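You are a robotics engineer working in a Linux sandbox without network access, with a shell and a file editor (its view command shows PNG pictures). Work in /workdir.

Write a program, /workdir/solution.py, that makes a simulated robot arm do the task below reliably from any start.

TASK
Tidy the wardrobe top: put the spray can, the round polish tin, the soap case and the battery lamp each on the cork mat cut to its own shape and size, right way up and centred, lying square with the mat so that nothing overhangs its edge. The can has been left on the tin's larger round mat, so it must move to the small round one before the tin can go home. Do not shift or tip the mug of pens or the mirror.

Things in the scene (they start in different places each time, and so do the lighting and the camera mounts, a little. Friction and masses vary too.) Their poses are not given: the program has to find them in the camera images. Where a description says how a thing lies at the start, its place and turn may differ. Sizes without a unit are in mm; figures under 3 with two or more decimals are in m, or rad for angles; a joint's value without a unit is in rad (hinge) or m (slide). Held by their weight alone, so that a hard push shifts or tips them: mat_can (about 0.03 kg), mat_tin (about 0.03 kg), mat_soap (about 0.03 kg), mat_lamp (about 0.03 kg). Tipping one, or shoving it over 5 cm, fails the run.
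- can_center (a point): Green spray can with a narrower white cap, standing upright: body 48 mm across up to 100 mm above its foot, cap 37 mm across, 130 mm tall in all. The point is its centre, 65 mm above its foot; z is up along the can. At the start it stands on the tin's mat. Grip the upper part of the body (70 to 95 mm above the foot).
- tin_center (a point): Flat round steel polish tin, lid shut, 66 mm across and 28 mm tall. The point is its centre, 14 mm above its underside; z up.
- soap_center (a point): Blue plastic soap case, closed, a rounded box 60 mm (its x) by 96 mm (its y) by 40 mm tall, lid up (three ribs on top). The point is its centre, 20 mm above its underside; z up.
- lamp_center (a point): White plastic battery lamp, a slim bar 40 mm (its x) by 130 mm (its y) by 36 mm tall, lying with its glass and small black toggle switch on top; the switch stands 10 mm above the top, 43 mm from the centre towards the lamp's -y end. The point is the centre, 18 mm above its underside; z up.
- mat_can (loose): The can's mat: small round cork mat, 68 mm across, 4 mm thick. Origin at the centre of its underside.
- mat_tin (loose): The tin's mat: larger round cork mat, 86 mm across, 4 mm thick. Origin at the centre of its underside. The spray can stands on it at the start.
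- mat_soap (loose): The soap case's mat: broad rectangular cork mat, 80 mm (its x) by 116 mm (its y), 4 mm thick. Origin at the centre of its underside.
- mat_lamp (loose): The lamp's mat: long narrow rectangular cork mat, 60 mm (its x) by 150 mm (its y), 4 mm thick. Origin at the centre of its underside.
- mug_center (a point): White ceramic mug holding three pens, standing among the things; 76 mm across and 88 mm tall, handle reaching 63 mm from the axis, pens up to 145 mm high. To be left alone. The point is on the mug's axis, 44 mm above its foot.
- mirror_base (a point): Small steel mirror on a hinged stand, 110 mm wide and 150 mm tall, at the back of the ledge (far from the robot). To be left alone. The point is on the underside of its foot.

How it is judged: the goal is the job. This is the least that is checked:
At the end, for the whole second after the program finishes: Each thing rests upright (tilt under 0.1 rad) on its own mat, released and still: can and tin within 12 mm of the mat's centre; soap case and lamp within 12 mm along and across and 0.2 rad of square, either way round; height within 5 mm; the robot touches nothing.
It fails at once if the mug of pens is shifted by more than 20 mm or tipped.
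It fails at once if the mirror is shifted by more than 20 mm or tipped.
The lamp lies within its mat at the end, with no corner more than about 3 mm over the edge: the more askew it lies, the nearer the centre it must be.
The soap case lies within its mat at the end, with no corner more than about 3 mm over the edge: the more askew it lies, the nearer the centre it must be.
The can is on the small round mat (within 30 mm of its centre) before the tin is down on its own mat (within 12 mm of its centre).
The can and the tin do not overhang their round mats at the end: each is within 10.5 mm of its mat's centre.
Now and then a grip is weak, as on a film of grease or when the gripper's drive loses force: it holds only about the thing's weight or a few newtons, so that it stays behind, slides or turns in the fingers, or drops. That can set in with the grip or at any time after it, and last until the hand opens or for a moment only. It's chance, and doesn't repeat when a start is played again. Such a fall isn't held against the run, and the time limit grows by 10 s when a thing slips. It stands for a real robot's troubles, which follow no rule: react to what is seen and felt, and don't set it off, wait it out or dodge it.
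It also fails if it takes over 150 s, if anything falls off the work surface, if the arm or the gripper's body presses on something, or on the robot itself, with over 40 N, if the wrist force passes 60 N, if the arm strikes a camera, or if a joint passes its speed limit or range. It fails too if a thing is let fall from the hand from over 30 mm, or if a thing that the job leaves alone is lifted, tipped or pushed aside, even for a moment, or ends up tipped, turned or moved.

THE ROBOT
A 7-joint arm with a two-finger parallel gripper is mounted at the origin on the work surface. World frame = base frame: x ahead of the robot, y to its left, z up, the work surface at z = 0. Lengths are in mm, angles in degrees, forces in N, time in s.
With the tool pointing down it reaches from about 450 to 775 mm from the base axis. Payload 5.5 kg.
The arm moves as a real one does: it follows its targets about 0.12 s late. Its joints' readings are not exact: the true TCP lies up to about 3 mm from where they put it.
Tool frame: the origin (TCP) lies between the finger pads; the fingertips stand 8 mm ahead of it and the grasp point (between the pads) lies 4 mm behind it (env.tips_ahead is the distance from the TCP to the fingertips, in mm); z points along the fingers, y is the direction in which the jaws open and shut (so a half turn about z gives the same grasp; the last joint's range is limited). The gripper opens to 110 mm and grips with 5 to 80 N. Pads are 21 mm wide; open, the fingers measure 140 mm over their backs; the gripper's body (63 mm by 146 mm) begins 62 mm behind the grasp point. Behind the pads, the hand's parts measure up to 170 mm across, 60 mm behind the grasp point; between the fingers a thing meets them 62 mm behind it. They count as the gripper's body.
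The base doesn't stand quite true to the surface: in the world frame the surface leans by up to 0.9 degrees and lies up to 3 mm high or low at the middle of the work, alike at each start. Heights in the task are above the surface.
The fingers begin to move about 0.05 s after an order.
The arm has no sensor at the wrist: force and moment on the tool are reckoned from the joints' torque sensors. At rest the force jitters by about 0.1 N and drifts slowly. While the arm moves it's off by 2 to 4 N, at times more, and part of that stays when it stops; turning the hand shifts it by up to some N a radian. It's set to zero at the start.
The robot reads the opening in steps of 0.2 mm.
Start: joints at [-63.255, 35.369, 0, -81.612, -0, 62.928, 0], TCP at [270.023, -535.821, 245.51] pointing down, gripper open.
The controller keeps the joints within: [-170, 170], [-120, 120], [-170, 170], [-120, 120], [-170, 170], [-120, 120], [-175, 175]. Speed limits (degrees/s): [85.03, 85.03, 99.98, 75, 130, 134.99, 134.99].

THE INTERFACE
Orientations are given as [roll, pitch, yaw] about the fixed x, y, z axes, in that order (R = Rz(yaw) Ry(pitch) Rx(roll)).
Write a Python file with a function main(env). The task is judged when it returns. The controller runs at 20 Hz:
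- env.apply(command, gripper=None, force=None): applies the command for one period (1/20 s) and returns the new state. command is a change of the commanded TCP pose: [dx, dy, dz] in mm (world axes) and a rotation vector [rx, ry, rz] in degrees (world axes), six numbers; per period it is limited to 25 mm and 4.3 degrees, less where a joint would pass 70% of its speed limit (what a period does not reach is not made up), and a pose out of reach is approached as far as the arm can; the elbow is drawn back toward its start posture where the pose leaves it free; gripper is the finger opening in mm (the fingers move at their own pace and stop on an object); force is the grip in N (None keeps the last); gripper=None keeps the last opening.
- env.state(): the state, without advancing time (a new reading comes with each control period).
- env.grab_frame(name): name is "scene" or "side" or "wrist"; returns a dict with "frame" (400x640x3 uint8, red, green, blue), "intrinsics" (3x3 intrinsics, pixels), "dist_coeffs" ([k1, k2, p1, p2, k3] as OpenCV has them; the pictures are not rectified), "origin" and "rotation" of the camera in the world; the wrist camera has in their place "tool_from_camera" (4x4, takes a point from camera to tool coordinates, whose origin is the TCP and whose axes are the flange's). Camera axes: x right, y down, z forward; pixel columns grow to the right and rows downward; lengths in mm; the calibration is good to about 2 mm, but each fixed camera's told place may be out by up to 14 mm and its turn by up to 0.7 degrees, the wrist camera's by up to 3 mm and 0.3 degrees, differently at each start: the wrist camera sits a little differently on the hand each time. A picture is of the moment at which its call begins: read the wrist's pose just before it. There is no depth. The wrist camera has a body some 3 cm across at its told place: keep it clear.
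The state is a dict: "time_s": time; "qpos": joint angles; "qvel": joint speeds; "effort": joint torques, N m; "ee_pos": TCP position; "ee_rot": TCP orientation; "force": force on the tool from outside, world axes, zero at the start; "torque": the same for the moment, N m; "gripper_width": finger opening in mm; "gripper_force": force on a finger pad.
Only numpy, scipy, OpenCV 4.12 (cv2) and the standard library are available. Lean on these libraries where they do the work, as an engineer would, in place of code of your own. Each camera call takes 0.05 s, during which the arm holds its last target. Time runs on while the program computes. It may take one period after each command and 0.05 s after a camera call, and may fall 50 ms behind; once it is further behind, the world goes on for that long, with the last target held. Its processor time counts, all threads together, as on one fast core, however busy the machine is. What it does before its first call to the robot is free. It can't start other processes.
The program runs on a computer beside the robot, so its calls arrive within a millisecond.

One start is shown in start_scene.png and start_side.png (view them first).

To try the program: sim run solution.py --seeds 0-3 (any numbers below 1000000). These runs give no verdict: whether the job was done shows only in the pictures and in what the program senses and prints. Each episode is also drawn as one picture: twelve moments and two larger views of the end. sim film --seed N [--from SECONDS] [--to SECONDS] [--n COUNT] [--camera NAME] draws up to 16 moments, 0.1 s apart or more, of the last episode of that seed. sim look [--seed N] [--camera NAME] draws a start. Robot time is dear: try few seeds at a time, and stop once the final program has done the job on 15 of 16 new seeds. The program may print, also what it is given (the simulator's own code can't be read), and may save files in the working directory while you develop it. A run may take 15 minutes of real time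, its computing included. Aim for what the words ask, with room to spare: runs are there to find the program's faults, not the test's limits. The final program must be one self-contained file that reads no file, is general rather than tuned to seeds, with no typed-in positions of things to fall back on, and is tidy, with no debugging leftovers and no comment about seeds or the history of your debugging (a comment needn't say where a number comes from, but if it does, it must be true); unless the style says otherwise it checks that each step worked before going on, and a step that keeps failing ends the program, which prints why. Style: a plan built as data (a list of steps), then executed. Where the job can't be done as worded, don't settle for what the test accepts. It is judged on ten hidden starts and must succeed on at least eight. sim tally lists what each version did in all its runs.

View /workdir/start_scene.png

View /workdir/start_side.png

```bash
cd /workdir; ls -la; sim --help; sim run --help; sim look --help; sim film --help; nproc; python3 -V
```

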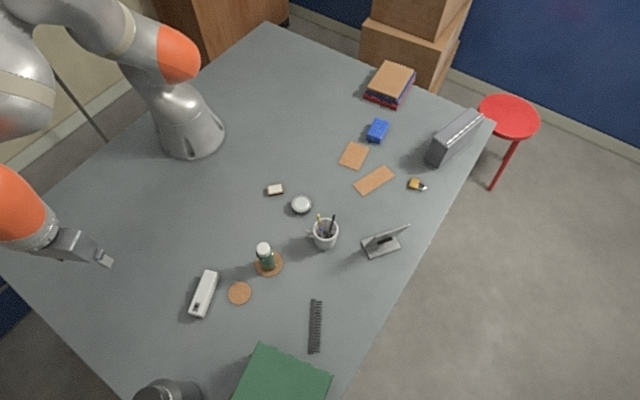

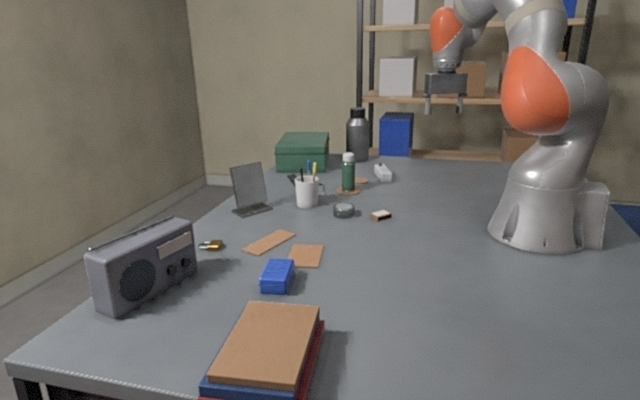

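```text
total 664
drwxr-xr-x  3 agent agent   4096 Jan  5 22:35 .
drwxr-xr-x 23 root  root    4096 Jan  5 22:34 ..
drwxr-xr-x  2 agent agent   4096 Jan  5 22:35 pics
-rw-r--r--  1 agent agent 343954 Jan  1  1970 start_scene.png
-rw-r--r--  1 agent agent 322343 Jan  1  1970 start_side.png
usage: sim [-h] {run,look,film,tally} ...

positional arguments:
  {run,look,film,tally}

options:
  -h, --help            show this help message and exit
usage: sim run [-h] [--seeds SEEDS] [--film] program

positional arguments:
  program

options:
  -h, --help     show this help message and exit
  --seeds SEEDS
  --film
usage: sim look [-h] [--seed SEED] [--camera CAMERA]

options:
  -h, --help       show this help message and exit
  --seed SEED
  --camera CAMERA
usage: sim film [-h] [--seed SEED] [--from START] [--to STOP] [--n N]
                [--camera CAMERA]

options:
  -h, --help       show this help message and exit
  --seed SEED
  --from START
  --to STOP
  --n N
  --camera CAMERA
4
Python 3.13.15
```

```bash
cd /workdir; for s in 1 2 3 4 5 6; do sim look --seed $s --camera scene; done; sim look --seed 1 --camera wrist; sim look --seed 2; ls pics; sim tally; python3 -c "import cv2, scipy, numpy; print(cv2.__version__, scipy.__version__)"; python3 -c "import matplotlib"
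```

```text
picture: /workdir/pics/look_1.png
picture: /workdir/pics/look_2.png
picture: /workdir/pics/look_3.png
picture: /workdir/pics/look_4.png
picture: /workdir/pics/look_5.png
picture: /workdir/pics/look_6.png
picture: /workdir/pics/look_7.png
picture: /workdir/pics/look_8.png
look_1.png
look_2.png
look_3.png
look_4.png
look_5.png
look_6.png
look_7.png
look_8.png
no runs yet
4.12.0 1.16.1
Traceback (most recent call last):
  File "<string>", line 1, in <module>
    import matplotlib
ModuleNotFoundError: No module named 'matplotlib'
```

```bash
cd /workdir; python3 -c "
import cv2,numpy as np
im=[cv2.imread(f'pics/look_{i}.png') for i in range(1,9)]
print([i.shape for i in im])
cv2.imwrite('m.png',np.vstack([np.hstack(im[i:i+2]) for i in (0,2,4)]))"
```

View /workdir/m.png

View /workdir/pics/look_7.png

```text
[(400, 640, 3), (400, 640, 3), (400, 640, 3), (400, 640, 3), (400, 640, 3), (400, 640, 3), (400, 640, 3), (400, 640, 3)]
```

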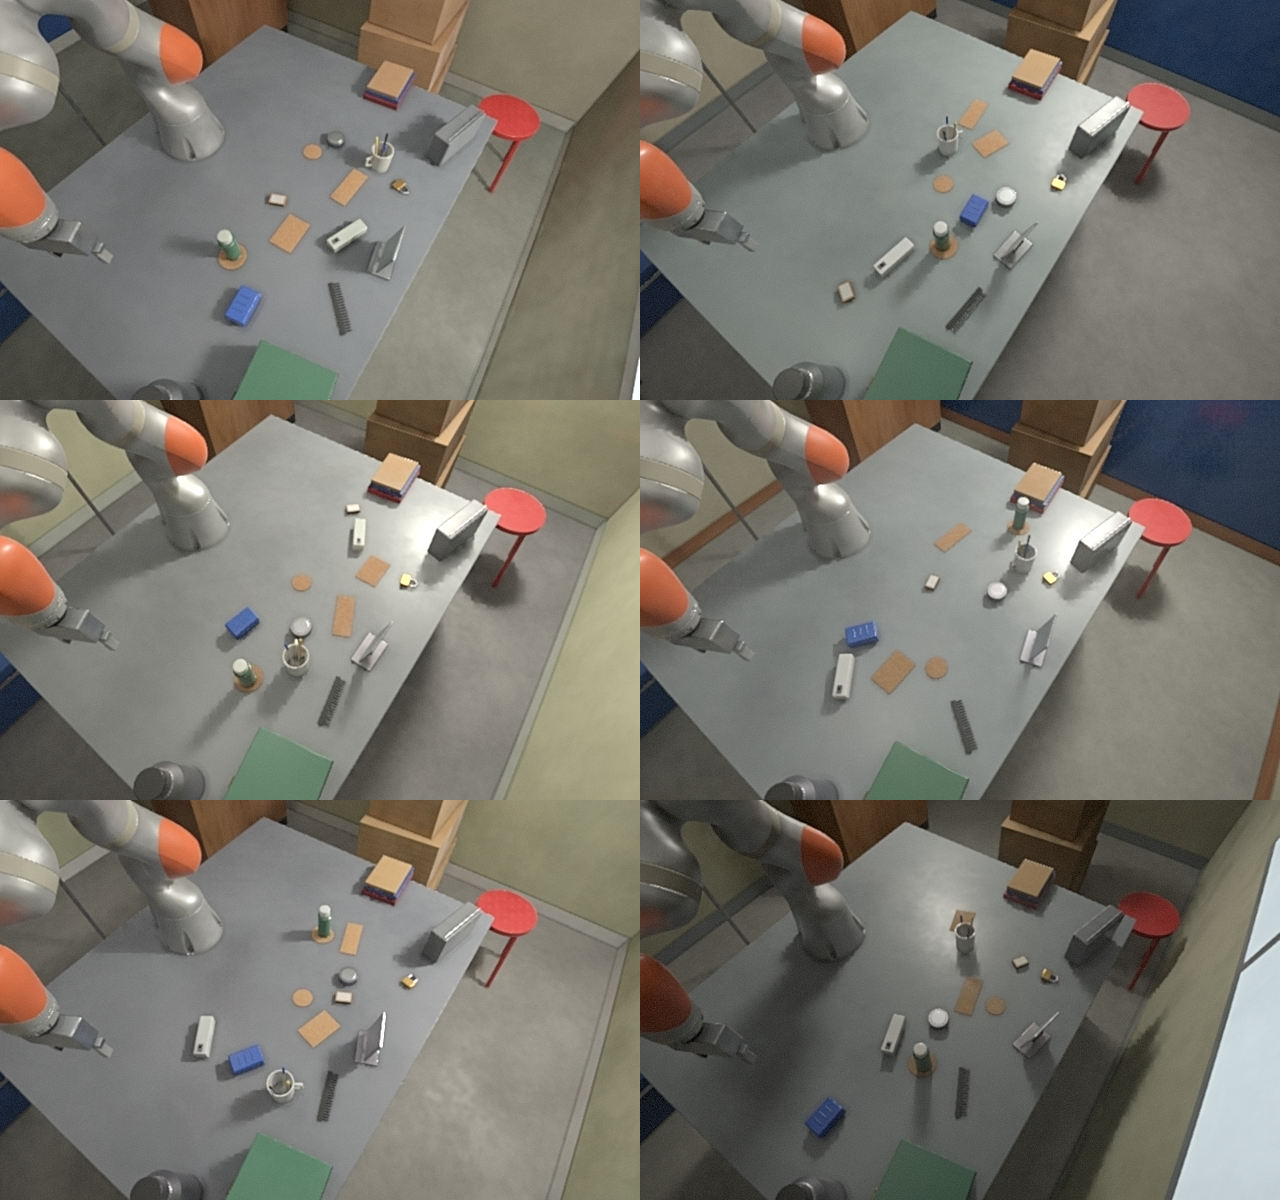

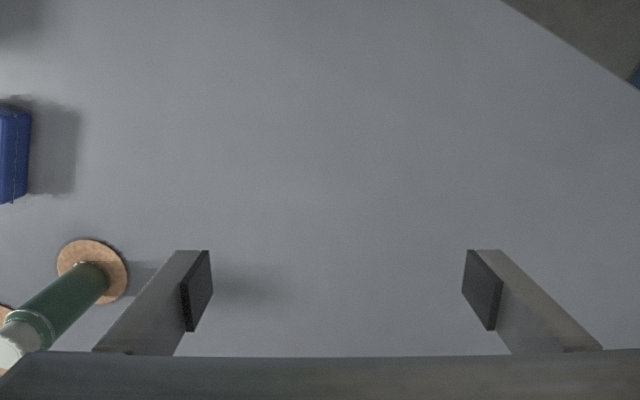

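```bash
cd /workdir; mkdir -p dev data; cat > dev/probe0.py <<'E'
import numpy as np
def main(env):
    np.set_printoptions(precision=4,suppress=True)
    print(env.state(), env.tips_ahead, [a for a in dir(env) if a[0]!='_'])
    for n in ("scene","side","wrist"):
        f=env.grab_frame(n); f.pop("frame"); print(n,f)
E
sim run dev/probe0.py --seeds 1
```

```text
seed 1: ran (1.45 s)
  peaks (forces smoothed over 0.04 s; joint_speed as a share of its limit): {'wrist_N': 0.04, 'joint_speed': 0.0}
  printed:
    {'time_s': 0.0, 'qpos': array([-63.2545,  35.3689,   0.0001, -81.6123,   0.0001,  62.9282,
            -0.0002]), 'qvel': array([-0.0438,  0.009 ,  0.052 ,  0.0311,  0.0248,  0.0089,  0.0151]), 'effort': array([  0.3906, -59.7899,  -0.2822,  24.8949,  -0.601 ,  -0.0166,
             0.0229]), 'ee_pos': array([ 270.0226, -535.817 ,  245.5071]), 'ee_rot': array([179.9999,   0.0907, 116.7457]), 'force': array([0., 0., 0.]), 'torque': array([ 0.0043, -0.0099,  0.0029]), 'gripper_force': 0.0, 'gripper_width': 110.594} 8.0 ['Unreachable', 'apply', 'grab_frame', 'state', 'tips_ahead']
    scene {'intrinsics': array([[341.8819,   0.    , 319.3831],
           [  0.    , 341.8819, 201.8172],
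           [  0.    ,   0.    ,   1.    ]]), 'dist_coeffs': array([-0.0333,  0.    ,  0.    ,  0.    ,  0.    ]), 'origin': array([ 918.1262, -493.326 ,  974.3173]), 'rotation': array([-147.4598,   -0.1067,   33.8599])}
    side {'intrinsics': array([[448.514,   0.   , 321.388],
           [  0.   , 448.514, 190.197],
           [  0.   ,   0.   ,   1.   ]]), 'dist_coeffs': array([0.0422, 0.    , 0.    , 0.    , 0.    ]), 'origin': array([ 250.3655, 1215.9414,  511.4208]), 'rotation': array([-108.9512,    0.5279, -164.351 ])}
    wrist {'intrinsics': array([[357.1099,   0.    , 319.5375],
           [  0.    , 357.1099, 193.7883],
           [  0.    ,   0.    ,   1.    ]]), 'dist_coeffs': array([-0.0474,  0.    ,  0.    ,  0.    ,  0.    ]), 'tool_from_camera': array([[  -0.    ,    0.9535,    0.3014,  -78.3966],
           [  -1.    ,    0.0003,   -0.0011,   10.1389],
           [  -0.0011,   -0.3014,    0.9535, -130.1646],
           [   0.    ,    0.    ,    0.    ,    1.    ]])}
1 run
```

```bash
cd /workdir; for s in 7 8 9 10 11 12; do sim look --seed $s --camera scene; done >/dev/null; cat > dev/ortho0.py <<'E'
import cv2,numpy as np
from scipy.spatial.transform import Rotation as R
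K=np.array([[341.88,0,319.4],[0,341.88,201.8],[0,0,1]]);o=np.array([918,-493,974.]);Rc=R.from_euler('xyz',[-147.46,-.1,33.86],degrees=True).as_matrix()
xs=np.arange(1050,250,-2.);ys=np.arange(700,-700,-2.)
X,Y=np.meshgrid(xs,ys,indexing='ij');P=(np.stack([X,Y,0*X],-1)-o)@Rc
u=P[...,:2]/P[...,2:];u=u*(1-.0333*(u**2).sum(-1,keepdims=True))*341.88+K[:2,2]
out=[]
for i in [1,2,3,4,5,6,9,10,11,12,13,14]:
    m=cv2.remap(cv2.imread(f'pics/look_{i}.png'),u.astype('f4'),None,cv2.INTER_CUBIC)
    for r in (450,600,775): cv2.circle(m,(350,525),r//2,(0,255,255),1)
    out.append(m)
cv2.imwrite('m.png',np.vstack([np.hstack(out[i:i+3]) for i in (0,3,6,9)]))
E
python3 dev/ortho0.py
```

View /workdir/m.png

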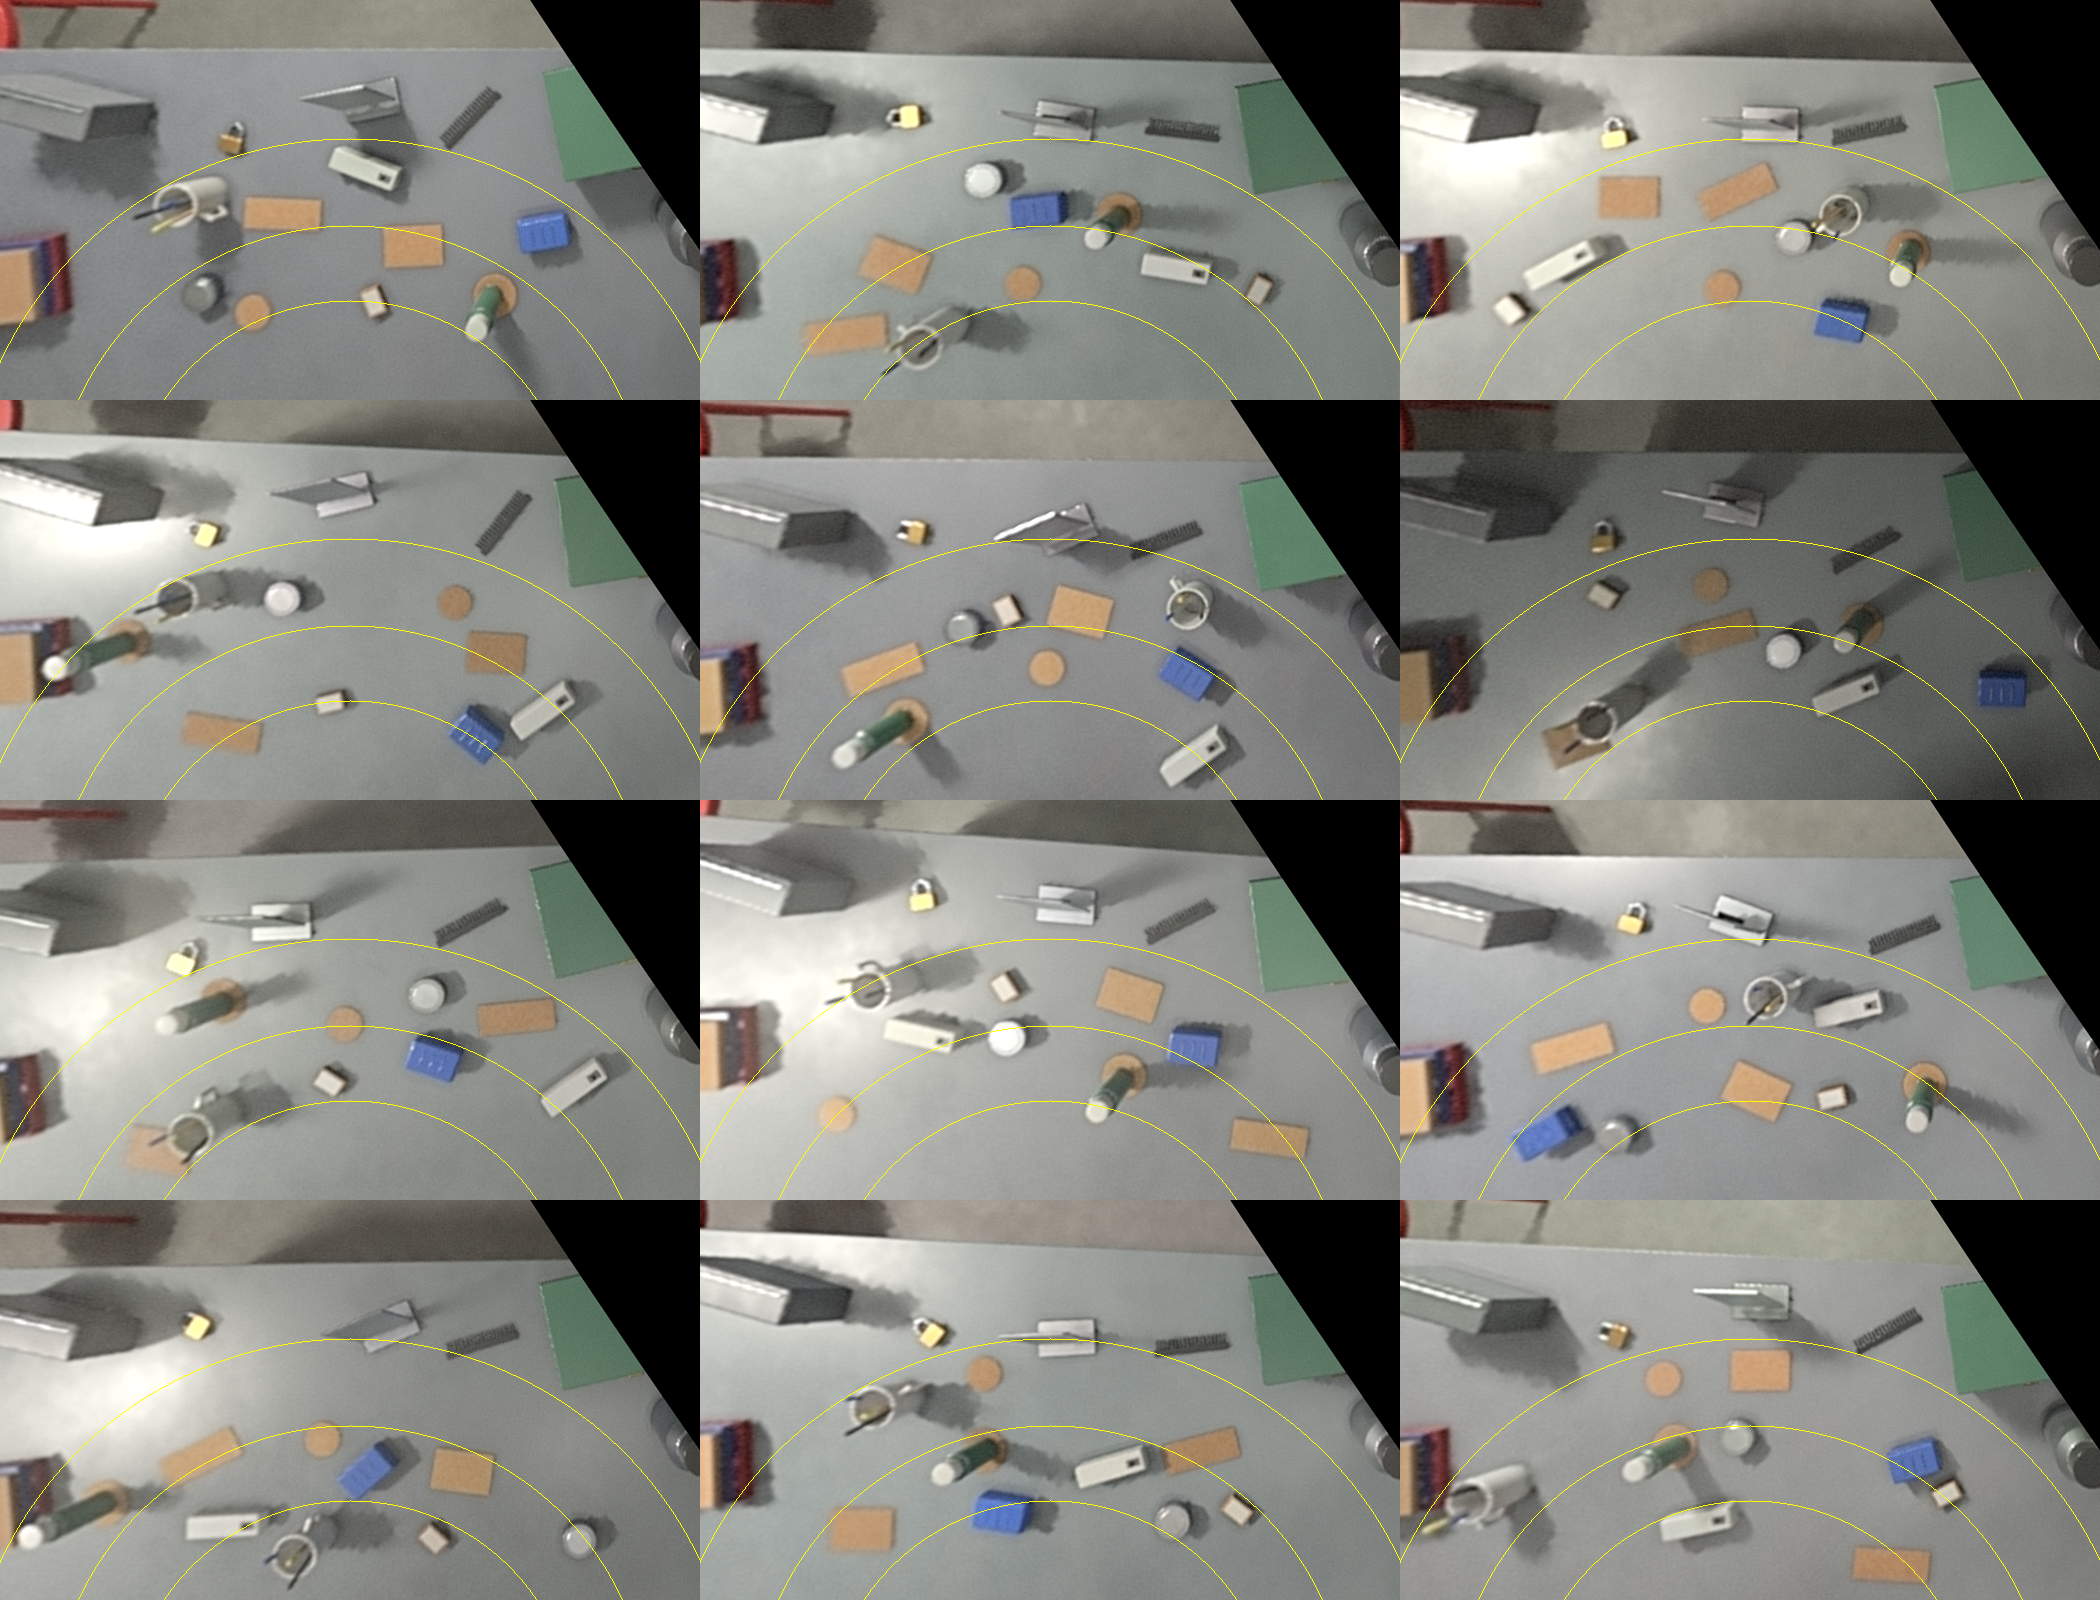

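```bash
cd /workdir; cat > dev/probe1.py <<'E'
import numpy as np, pickle, os, time
from scipy.spatial.transform import Rotation as R
def main(env):
    np.set_printoptions(precision=2,suppress=True,linewidth=200)
    s=env.state(); P=s['ee_pos'].copy(); Q=R.from_euler('xyz',s['ee_rot'],degrees=True)
    cur=np.array([600,-63.255,245.5,0.]); rec=[]; log=[]
    def pose(c):
        a=np.radians(c[1]); return np.array([c[0]*np.cos(a),c[0]*np.sin(a),c[2]]),R.from_euler('xyz',[180,0,180+c[1]+c[3]],degrees=True)
    def go(t,T):
        nonlocal P,Q,cur
        t=np.array(t,float); n=int(T*20)
        for i in range(1,n+1):
            u=i/n;u=u*u*(3-2*u); p,q=pose(cur+(t-cur)*u)
            log.append((p,env.apply(np.r_[p-P,(q*Q.inv()).as_rotvec(degrees=True)]))); P,Q=p,q
        cur=t
        for i in range(6): log.append((P,env.apply(np.zeros(6))))
        s=env.state(); print(s['ee_pos']-P,s['qpos'],s['force'])
        rec.append(('wrist',s,env.grab_frame('wrist')))
    for n in('scene','side'): rec.append((n,s,env.grab_frame(n)))
    go([660,-42,340,0],1.1)
    for a in(-21,0,21,42): go([660,a,340,0],.7)
    go([540,32,280,0],.8)
    for a in(11,-11,-32): go([540,a,280,0],.7)
    go([580,-15,200,85],1.7)
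    go([580,15,200,85],.9)
    key=int(abs(rec[0][2]['origin'].sum())*1000)%100000
    print(key); pickle.dump((rec,log),open(f'data/p_{key}.pkl','wb'))
E
sim run dev/probe1.py --seeds 1-6
```

```text
seed 1: ran (14.65 s)
  peaks (forces smoothed over 0.04 s; joint_speed as a share of its limit): {'wrist_N': 4.84, 'joint_speed': 0.69}
  printed:
    [-0.02 -0.01 -0.03] [-44.65  39.38   5.01 -60.7   -3.22  80.04   1.79] [0.99 1.27 1.15]
    [-0.8  -1.32  0.  ] [-25.49  39.47   8.26 -60.76  -5.32  80.11   2.82] [ 1.65  4.35 -0.6 ]
    [-1.05 -2.77  0.  ] [ -5.75  39.47  10.42 -60.96  -6.7   80.11   3.49] [ 3.27  6.05 -0.44]
    [-0.75 -4.23  0.  ] [ 14.38  39.38  11.88 -61.26  -7.62  80.05   3.94] [ 1.68  5.68 -0.35]
    [ 0.04 -5.48 -0.  ] [ 34.78  39.24  12.87 -61.62  -8.22  79.95   4.27] [0.16 8.24 0.04]
    [ 0.61 -2.55  1.12] [ 26.73  25.92   6.76 -91.2   -3.31  63.07   2.13] [1.48 8.92 0.72]
    [ 0.57 -2.53  1.09] [ 12.18  25.91  -1.96 -91.04   0.96  63.07  -1.21] [2.79 6.66 0.98]
    [ 0.59 -2.54  1.08] [ -5.09  26.22  -8.34 -90.85   4.12  63.22  -3.63] [1.91 5.57 0.55]
    [ 0.61 -2.54  1.08] [-23.06  26.56 -12.42 -90.71   6.17  63.4   -5.16] [ 0.87  2.75 -1.05]
    [ 0.57 -2.61  1.09] [-22.42  36.67  10.48 -87.44  -7.48  56.58 -79.05] [-1.81  7.42  0.09]
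    [ 0.59 -3.04  1.08] [  5.11  36.81  13.98 -87.72  -9.97  56.69 -77.33] [-4.49  8.76  0.44]
    99117
seed 2: ran (14.65 s)
  peaks (forces smoothed over 0.04 s; joint_speed as a share of its limit): {'wrist_N': 4.84, 'joint_speed': 0.69}
  printed:
    [-0.03 -0.02 -0.02] [-44.65  39.38   5.01 -60.7   -3.22  80.04   1.79] [ 0.71  0.01 -0.54]
    [-0.8  -1.33  0.01] [-25.49  39.47   8.26 -60.76  -5.32  80.11   2.82] [ 0.54 -0.01 -1.17]
    [-1.05 -2.79 -0.  ] [ -5.75  39.47  10.42 -60.96  -6.7   80.11   3.49] [ 0.66 -0.26  0.7 ]
    [-0.76 -4.24  0.  ] [ 14.38  39.38  11.88 -61.26  -7.62  80.05   3.94] [0.19 2.02 0.98]
    [ 0.03 -5.49 -0.01] [ 34.78  39.24  12.87 -61.62  -8.22  79.95   4.27] [-1.06  1.55  0.48]
    [ 0.6  -2.56  1.12] [ 26.73  25.92   6.76 -91.2   -3.31  63.07   2.13] [ 0.36  2.2  -0.27]
    [ 0.56 -2.52  1.08] [ 12.18  25.91  -1.96 -91.04   0.96  63.06  -1.21] [-0.71  2.04 -1.21]
    [ 0.59 -2.54  1.08] [ -5.09  26.22  -8.34 -90.85   4.12  63.22  -3.63] [ 1.64  0.92 -0.5 ]
    [ 0.61 -2.55  1.08] [-23.06  26.56 -12.42 -90.71   6.17  63.4   -5.16] [ 0.17  0.41 -1.37]
    [ 0.56 -2.6   1.08] [-22.42  36.67  10.48 -87.44  -7.48  56.58 -79.05] [-1.06  1.13  1.04]
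    [ 0.58 -3.05  1.08] [  5.11  36.81  13.98 -87.72  -9.97  56.69 -77.32] [-3.57  0.33  0.54]
    65560
seed 3: ran (14.65 s)
  peaks (forces smoothed over 0.04 s; joint_speed as a share of its limit): {'wrist_N': 4.83, 'joint_speed': 0.69}
  printed:
    [-0.03 -0.01 -0.02] [-44.65  39.38   5.01 -60.7   -3.22  80.04   1.79] [-0.73 -0.69 -1.46]
    [-0.8  -1.31 -0.  ] [-25.49  39.47   8.26 -60.76  -5.32  80.11   2.82] [-1.02 -1.55 -2.31]
    [-1.05 -2.78 -0.  ] [ -5.75  39.47  10.42 -60.96  -6.7   80.11   3.49] [-1.76 -1.25 -1.31]
    [-0.76 -4.23 -0.  ] [ 14.38  39.38  11.88 -61.26  -7.62  80.05   3.94] [-2.63 -1.04 -0.53]
    [ 0.04 -5.48 -0.  ] [ 34.78  39.24  12.87 -61.62  -8.22  79.95   4.27] [-1.03 -1.14 -1.89]
    [ 0.6  -2.56  1.12] [ 26.73  25.92   6.76 -91.2   -3.31  63.08   2.13] [-2.68 -0.07 -0.43]
    [ 0.56 -2.52  1.09] [ 12.18  25.91  -1.96 -91.04   0.96  63.07  -1.21] [-2.02  0.19 -1.88]
    [ 0.6  -2.53  1.08] [ -5.09  26.22  -8.34 -90.85   4.12  63.22  -3.63] [-1.67  0.94 -1.67]
    [ 0.61 -2.54  1.08] [-23.06  26.56 -12.42 -90.7    6.17  63.4   -5.16] [-0.82  0.26 -1.19]
    [ 0.57 -2.61  1.08] [-22.42  36.67  10.48 -87.44  -7.48  56.58 -79.05] [-2.69 -1.95 -2.06]
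    [ 0.58 -3.05  1.07] [  5.11  36.81  13.98 -87.73  -9.97  56.69 -77.32] [-2.48 -3.05 -1.58]
    55607
seed 4: ran (14.65 s)
  peaks (forces smoothed over 0.04 s; joint_speed as a share of its limit): {'wrist_N': 4.84, 'joint_speed': 0.69}
  printed:
    [-0.03 -0.02 -0.02] [-44.65  39.38   5.01 -60.7   -3.22  80.04   1.79] [ 2.02 -0.47  1.04]
    [-0.8  -1.32 -0.  ] [-25.49  39.47   8.26 -60.76  -5.32  80.11   2.83] [ 3.03 -1.03  0.57]
    [-1.05 -2.78 -0.  ] [ -5.75  39.47  10.42 -60.96  -6.7   80.11   3.49] [ 6.58 -1.43  0.03]
    [-0.77 -4.22 -0.01] [ 14.38  39.39  11.88 -61.26  -7.62  80.05   3.94] [ 6.08 -0.38 -0.15]
    [ 0.03 -5.48 -0.01] [ 34.79  39.24  12.87 -61.62  -8.22  79.95   4.27] [ 6.99  0.3  -0.61]
    [ 0.6  -2.55  1.12] [ 26.73  25.92   6.76 -91.2   -3.31  63.08   2.13] [ 8.05 -0.35  0.43]
    [ 0.56 -2.52  1.09] [ 12.18  25.91  -1.96 -91.04   0.96  63.07  -1.21] [ 6.86  0.72 -1.16]
    [ 0.58 -2.54  1.08] [ -5.09  26.22  -8.34 -90.85   4.12  63.22  -3.63] [ 3.72 -1.78  0.52]
    [ 0.61 -2.53  1.08] [-23.06  26.56 -12.42 -90.71   6.17  63.4   -5.16] [ 3.38 -0.37  0.26]
    [ 0.56 -2.6   1.08] [-22.42  36.67  10.48 -87.44  -7.48  56.58 -79.05] [8.01 1.47 0.52]
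    [ 0.59 -3.05  1.08] [  5.11  36.81  13.98 -87.72  -9.97  56.69 -77.32] [7.93 4.11 1.49]
    81162
seed 5: ran (14.65 s)
  peaks (forces smoothed over 0.04 s; joint_speed as a share of its limit): {'wrist_N': 4.84, 'joint_speed': 0.69}
  printed:
    [-0.03 -0.01 -0.03] [-44.65  39.38   5.01 -60.7   -3.22  80.04   1.79] [-1.19 -2.26 -0.64]
    [-0.8  -1.32 -0.01] [-25.49  39.47   8.26 -60.76  -5.32  80.11   2.83] [-1.41 -2.49  0.99]
    [-1.05 -2.78 -0.  ] [ -5.75  39.47  10.42 -60.96  -6.7   80.11   3.49] [-1.15 -3.71 -1.61]
    [-0.76 -4.23  0.  ] [ 14.38  39.38  11.88 -61.26  -7.62  80.05   3.94] [-0.31 -4.62  0.93]
    [ 0.03 -5.48 -0.  ] [ 34.78  39.24  12.87 -61.62  -8.22  79.95   4.27] [ 0.67 -7.01 -0.72]
    [ 0.6  -2.55  1.12] [ 26.73  25.92   6.76 -91.2   -3.31  63.08   2.13] [ 0.57 -5.34  0.51]
    [ 0.57 -2.53  1.08] [ 12.18  25.91  -1.96 -91.04   0.96  63.07  -1.21] [-2.15 -3.08 -0.3 ]
    [ 0.6  -2.53  1.08] [ -5.09  26.22  -8.34 -90.85   4.12  63.22  -3.63] [-1.91 -2.47  0.52]
    [ 0.61 -2.54  1.08] [-23.06  26.56 -12.42 -90.71   6.17  63.4   -5.16] [-0.03 -0.93 -0.26]
    [ 0.57 -2.6   1.08] [-22.42  36.67  10.48 -87.44  -7.48  56.58 -79.05] [-0.77 -6.16  0.03]
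    [ 0.59 -3.05  1.08] [  5.11  36.81  13.98 -87.72  -9.97  56.69 -77.32] [ 2.   -7.68 -0.71]
    44880
seed 6: ran (14.65 s)
  peaks (forces smoothed over 0.04 s; joint_speed as a share of its limit): {'wrist_N': 4.84, 'joint_speed': 0.69}
  printed:
    [-0.02 -0.01 -0.03] [-44.65  39.38   5.01 -60.7   -3.22  80.04   1.79] [-2.97  0.72  0.55]
    [-0.79 -1.31 -0.  ] [-25.49  39.47   8.26 -60.76  -5.32  80.11   2.82] [-3.53 -0.44 -0.13]
    [-1.04 -2.77  0.  ] [ -5.75  39.47  10.42 -60.96  -6.7   80.11   3.49] [-4.27 -1.47  0.19]
    [-0.75 -4.23 -0.01] [ 14.38  39.39  11.88 -61.26  -7.62  80.05   3.94] [-5.92 -3.66  0.04]
    [ 0.05 -5.48 -0.01] [ 34.78  39.24  12.87 -61.62  -8.22  79.95   4.27] [-5.56 -4.64  0.35]
    [ 0.61 -2.56  1.11] [ 26.73  25.92   6.76 -91.2   -3.31  63.08   2.13] [-5.68 -1.65 -0.29]
    [ 0.57 -2.52  1.08] [ 12.18  25.92  -1.96 -91.03   0.96  63.07  -1.21] [-5.61  0.04  0.2 ]
    [ 0.6  -2.53  1.08] [ -5.09  26.22  -8.34 -90.85   4.12  63.22  -3.63] [-4.74  0.22  0.67]
    [ 0.62 -2.54  1.08] [-23.06  26.56 -12.42 -90.7    6.17  63.4   -5.16] [-3.35  1.77 -0.43]
    [ 0.58 -2.61  1.08] [-22.42  36.67  10.48 -87.44  -7.48  56.58 -79.05] [-7.18 -5.4   0.26]
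    [ 0.6  -3.04  1.07] [  5.11  36.81  13.98 -87.72  -9.97  56.69 -77.32] [-4.24 -7.99 -0.07]
    53501
seed 1 drawn, picture: /workdir/pics/film_7_1.png
seed 2 drawn, picture: /workdir/pics/film_7_2.png
seed 3 drawn, picture: /workdir/pics/film_7_3.png
seed 4 drawn, picture: /workdir/pics/film_7_4.png
seed 5 drawn, picture: /workdir/pics/film_7_5.png
seed 6 drawn, picture: /workdir/pics/film_7_6.png
6 run
```

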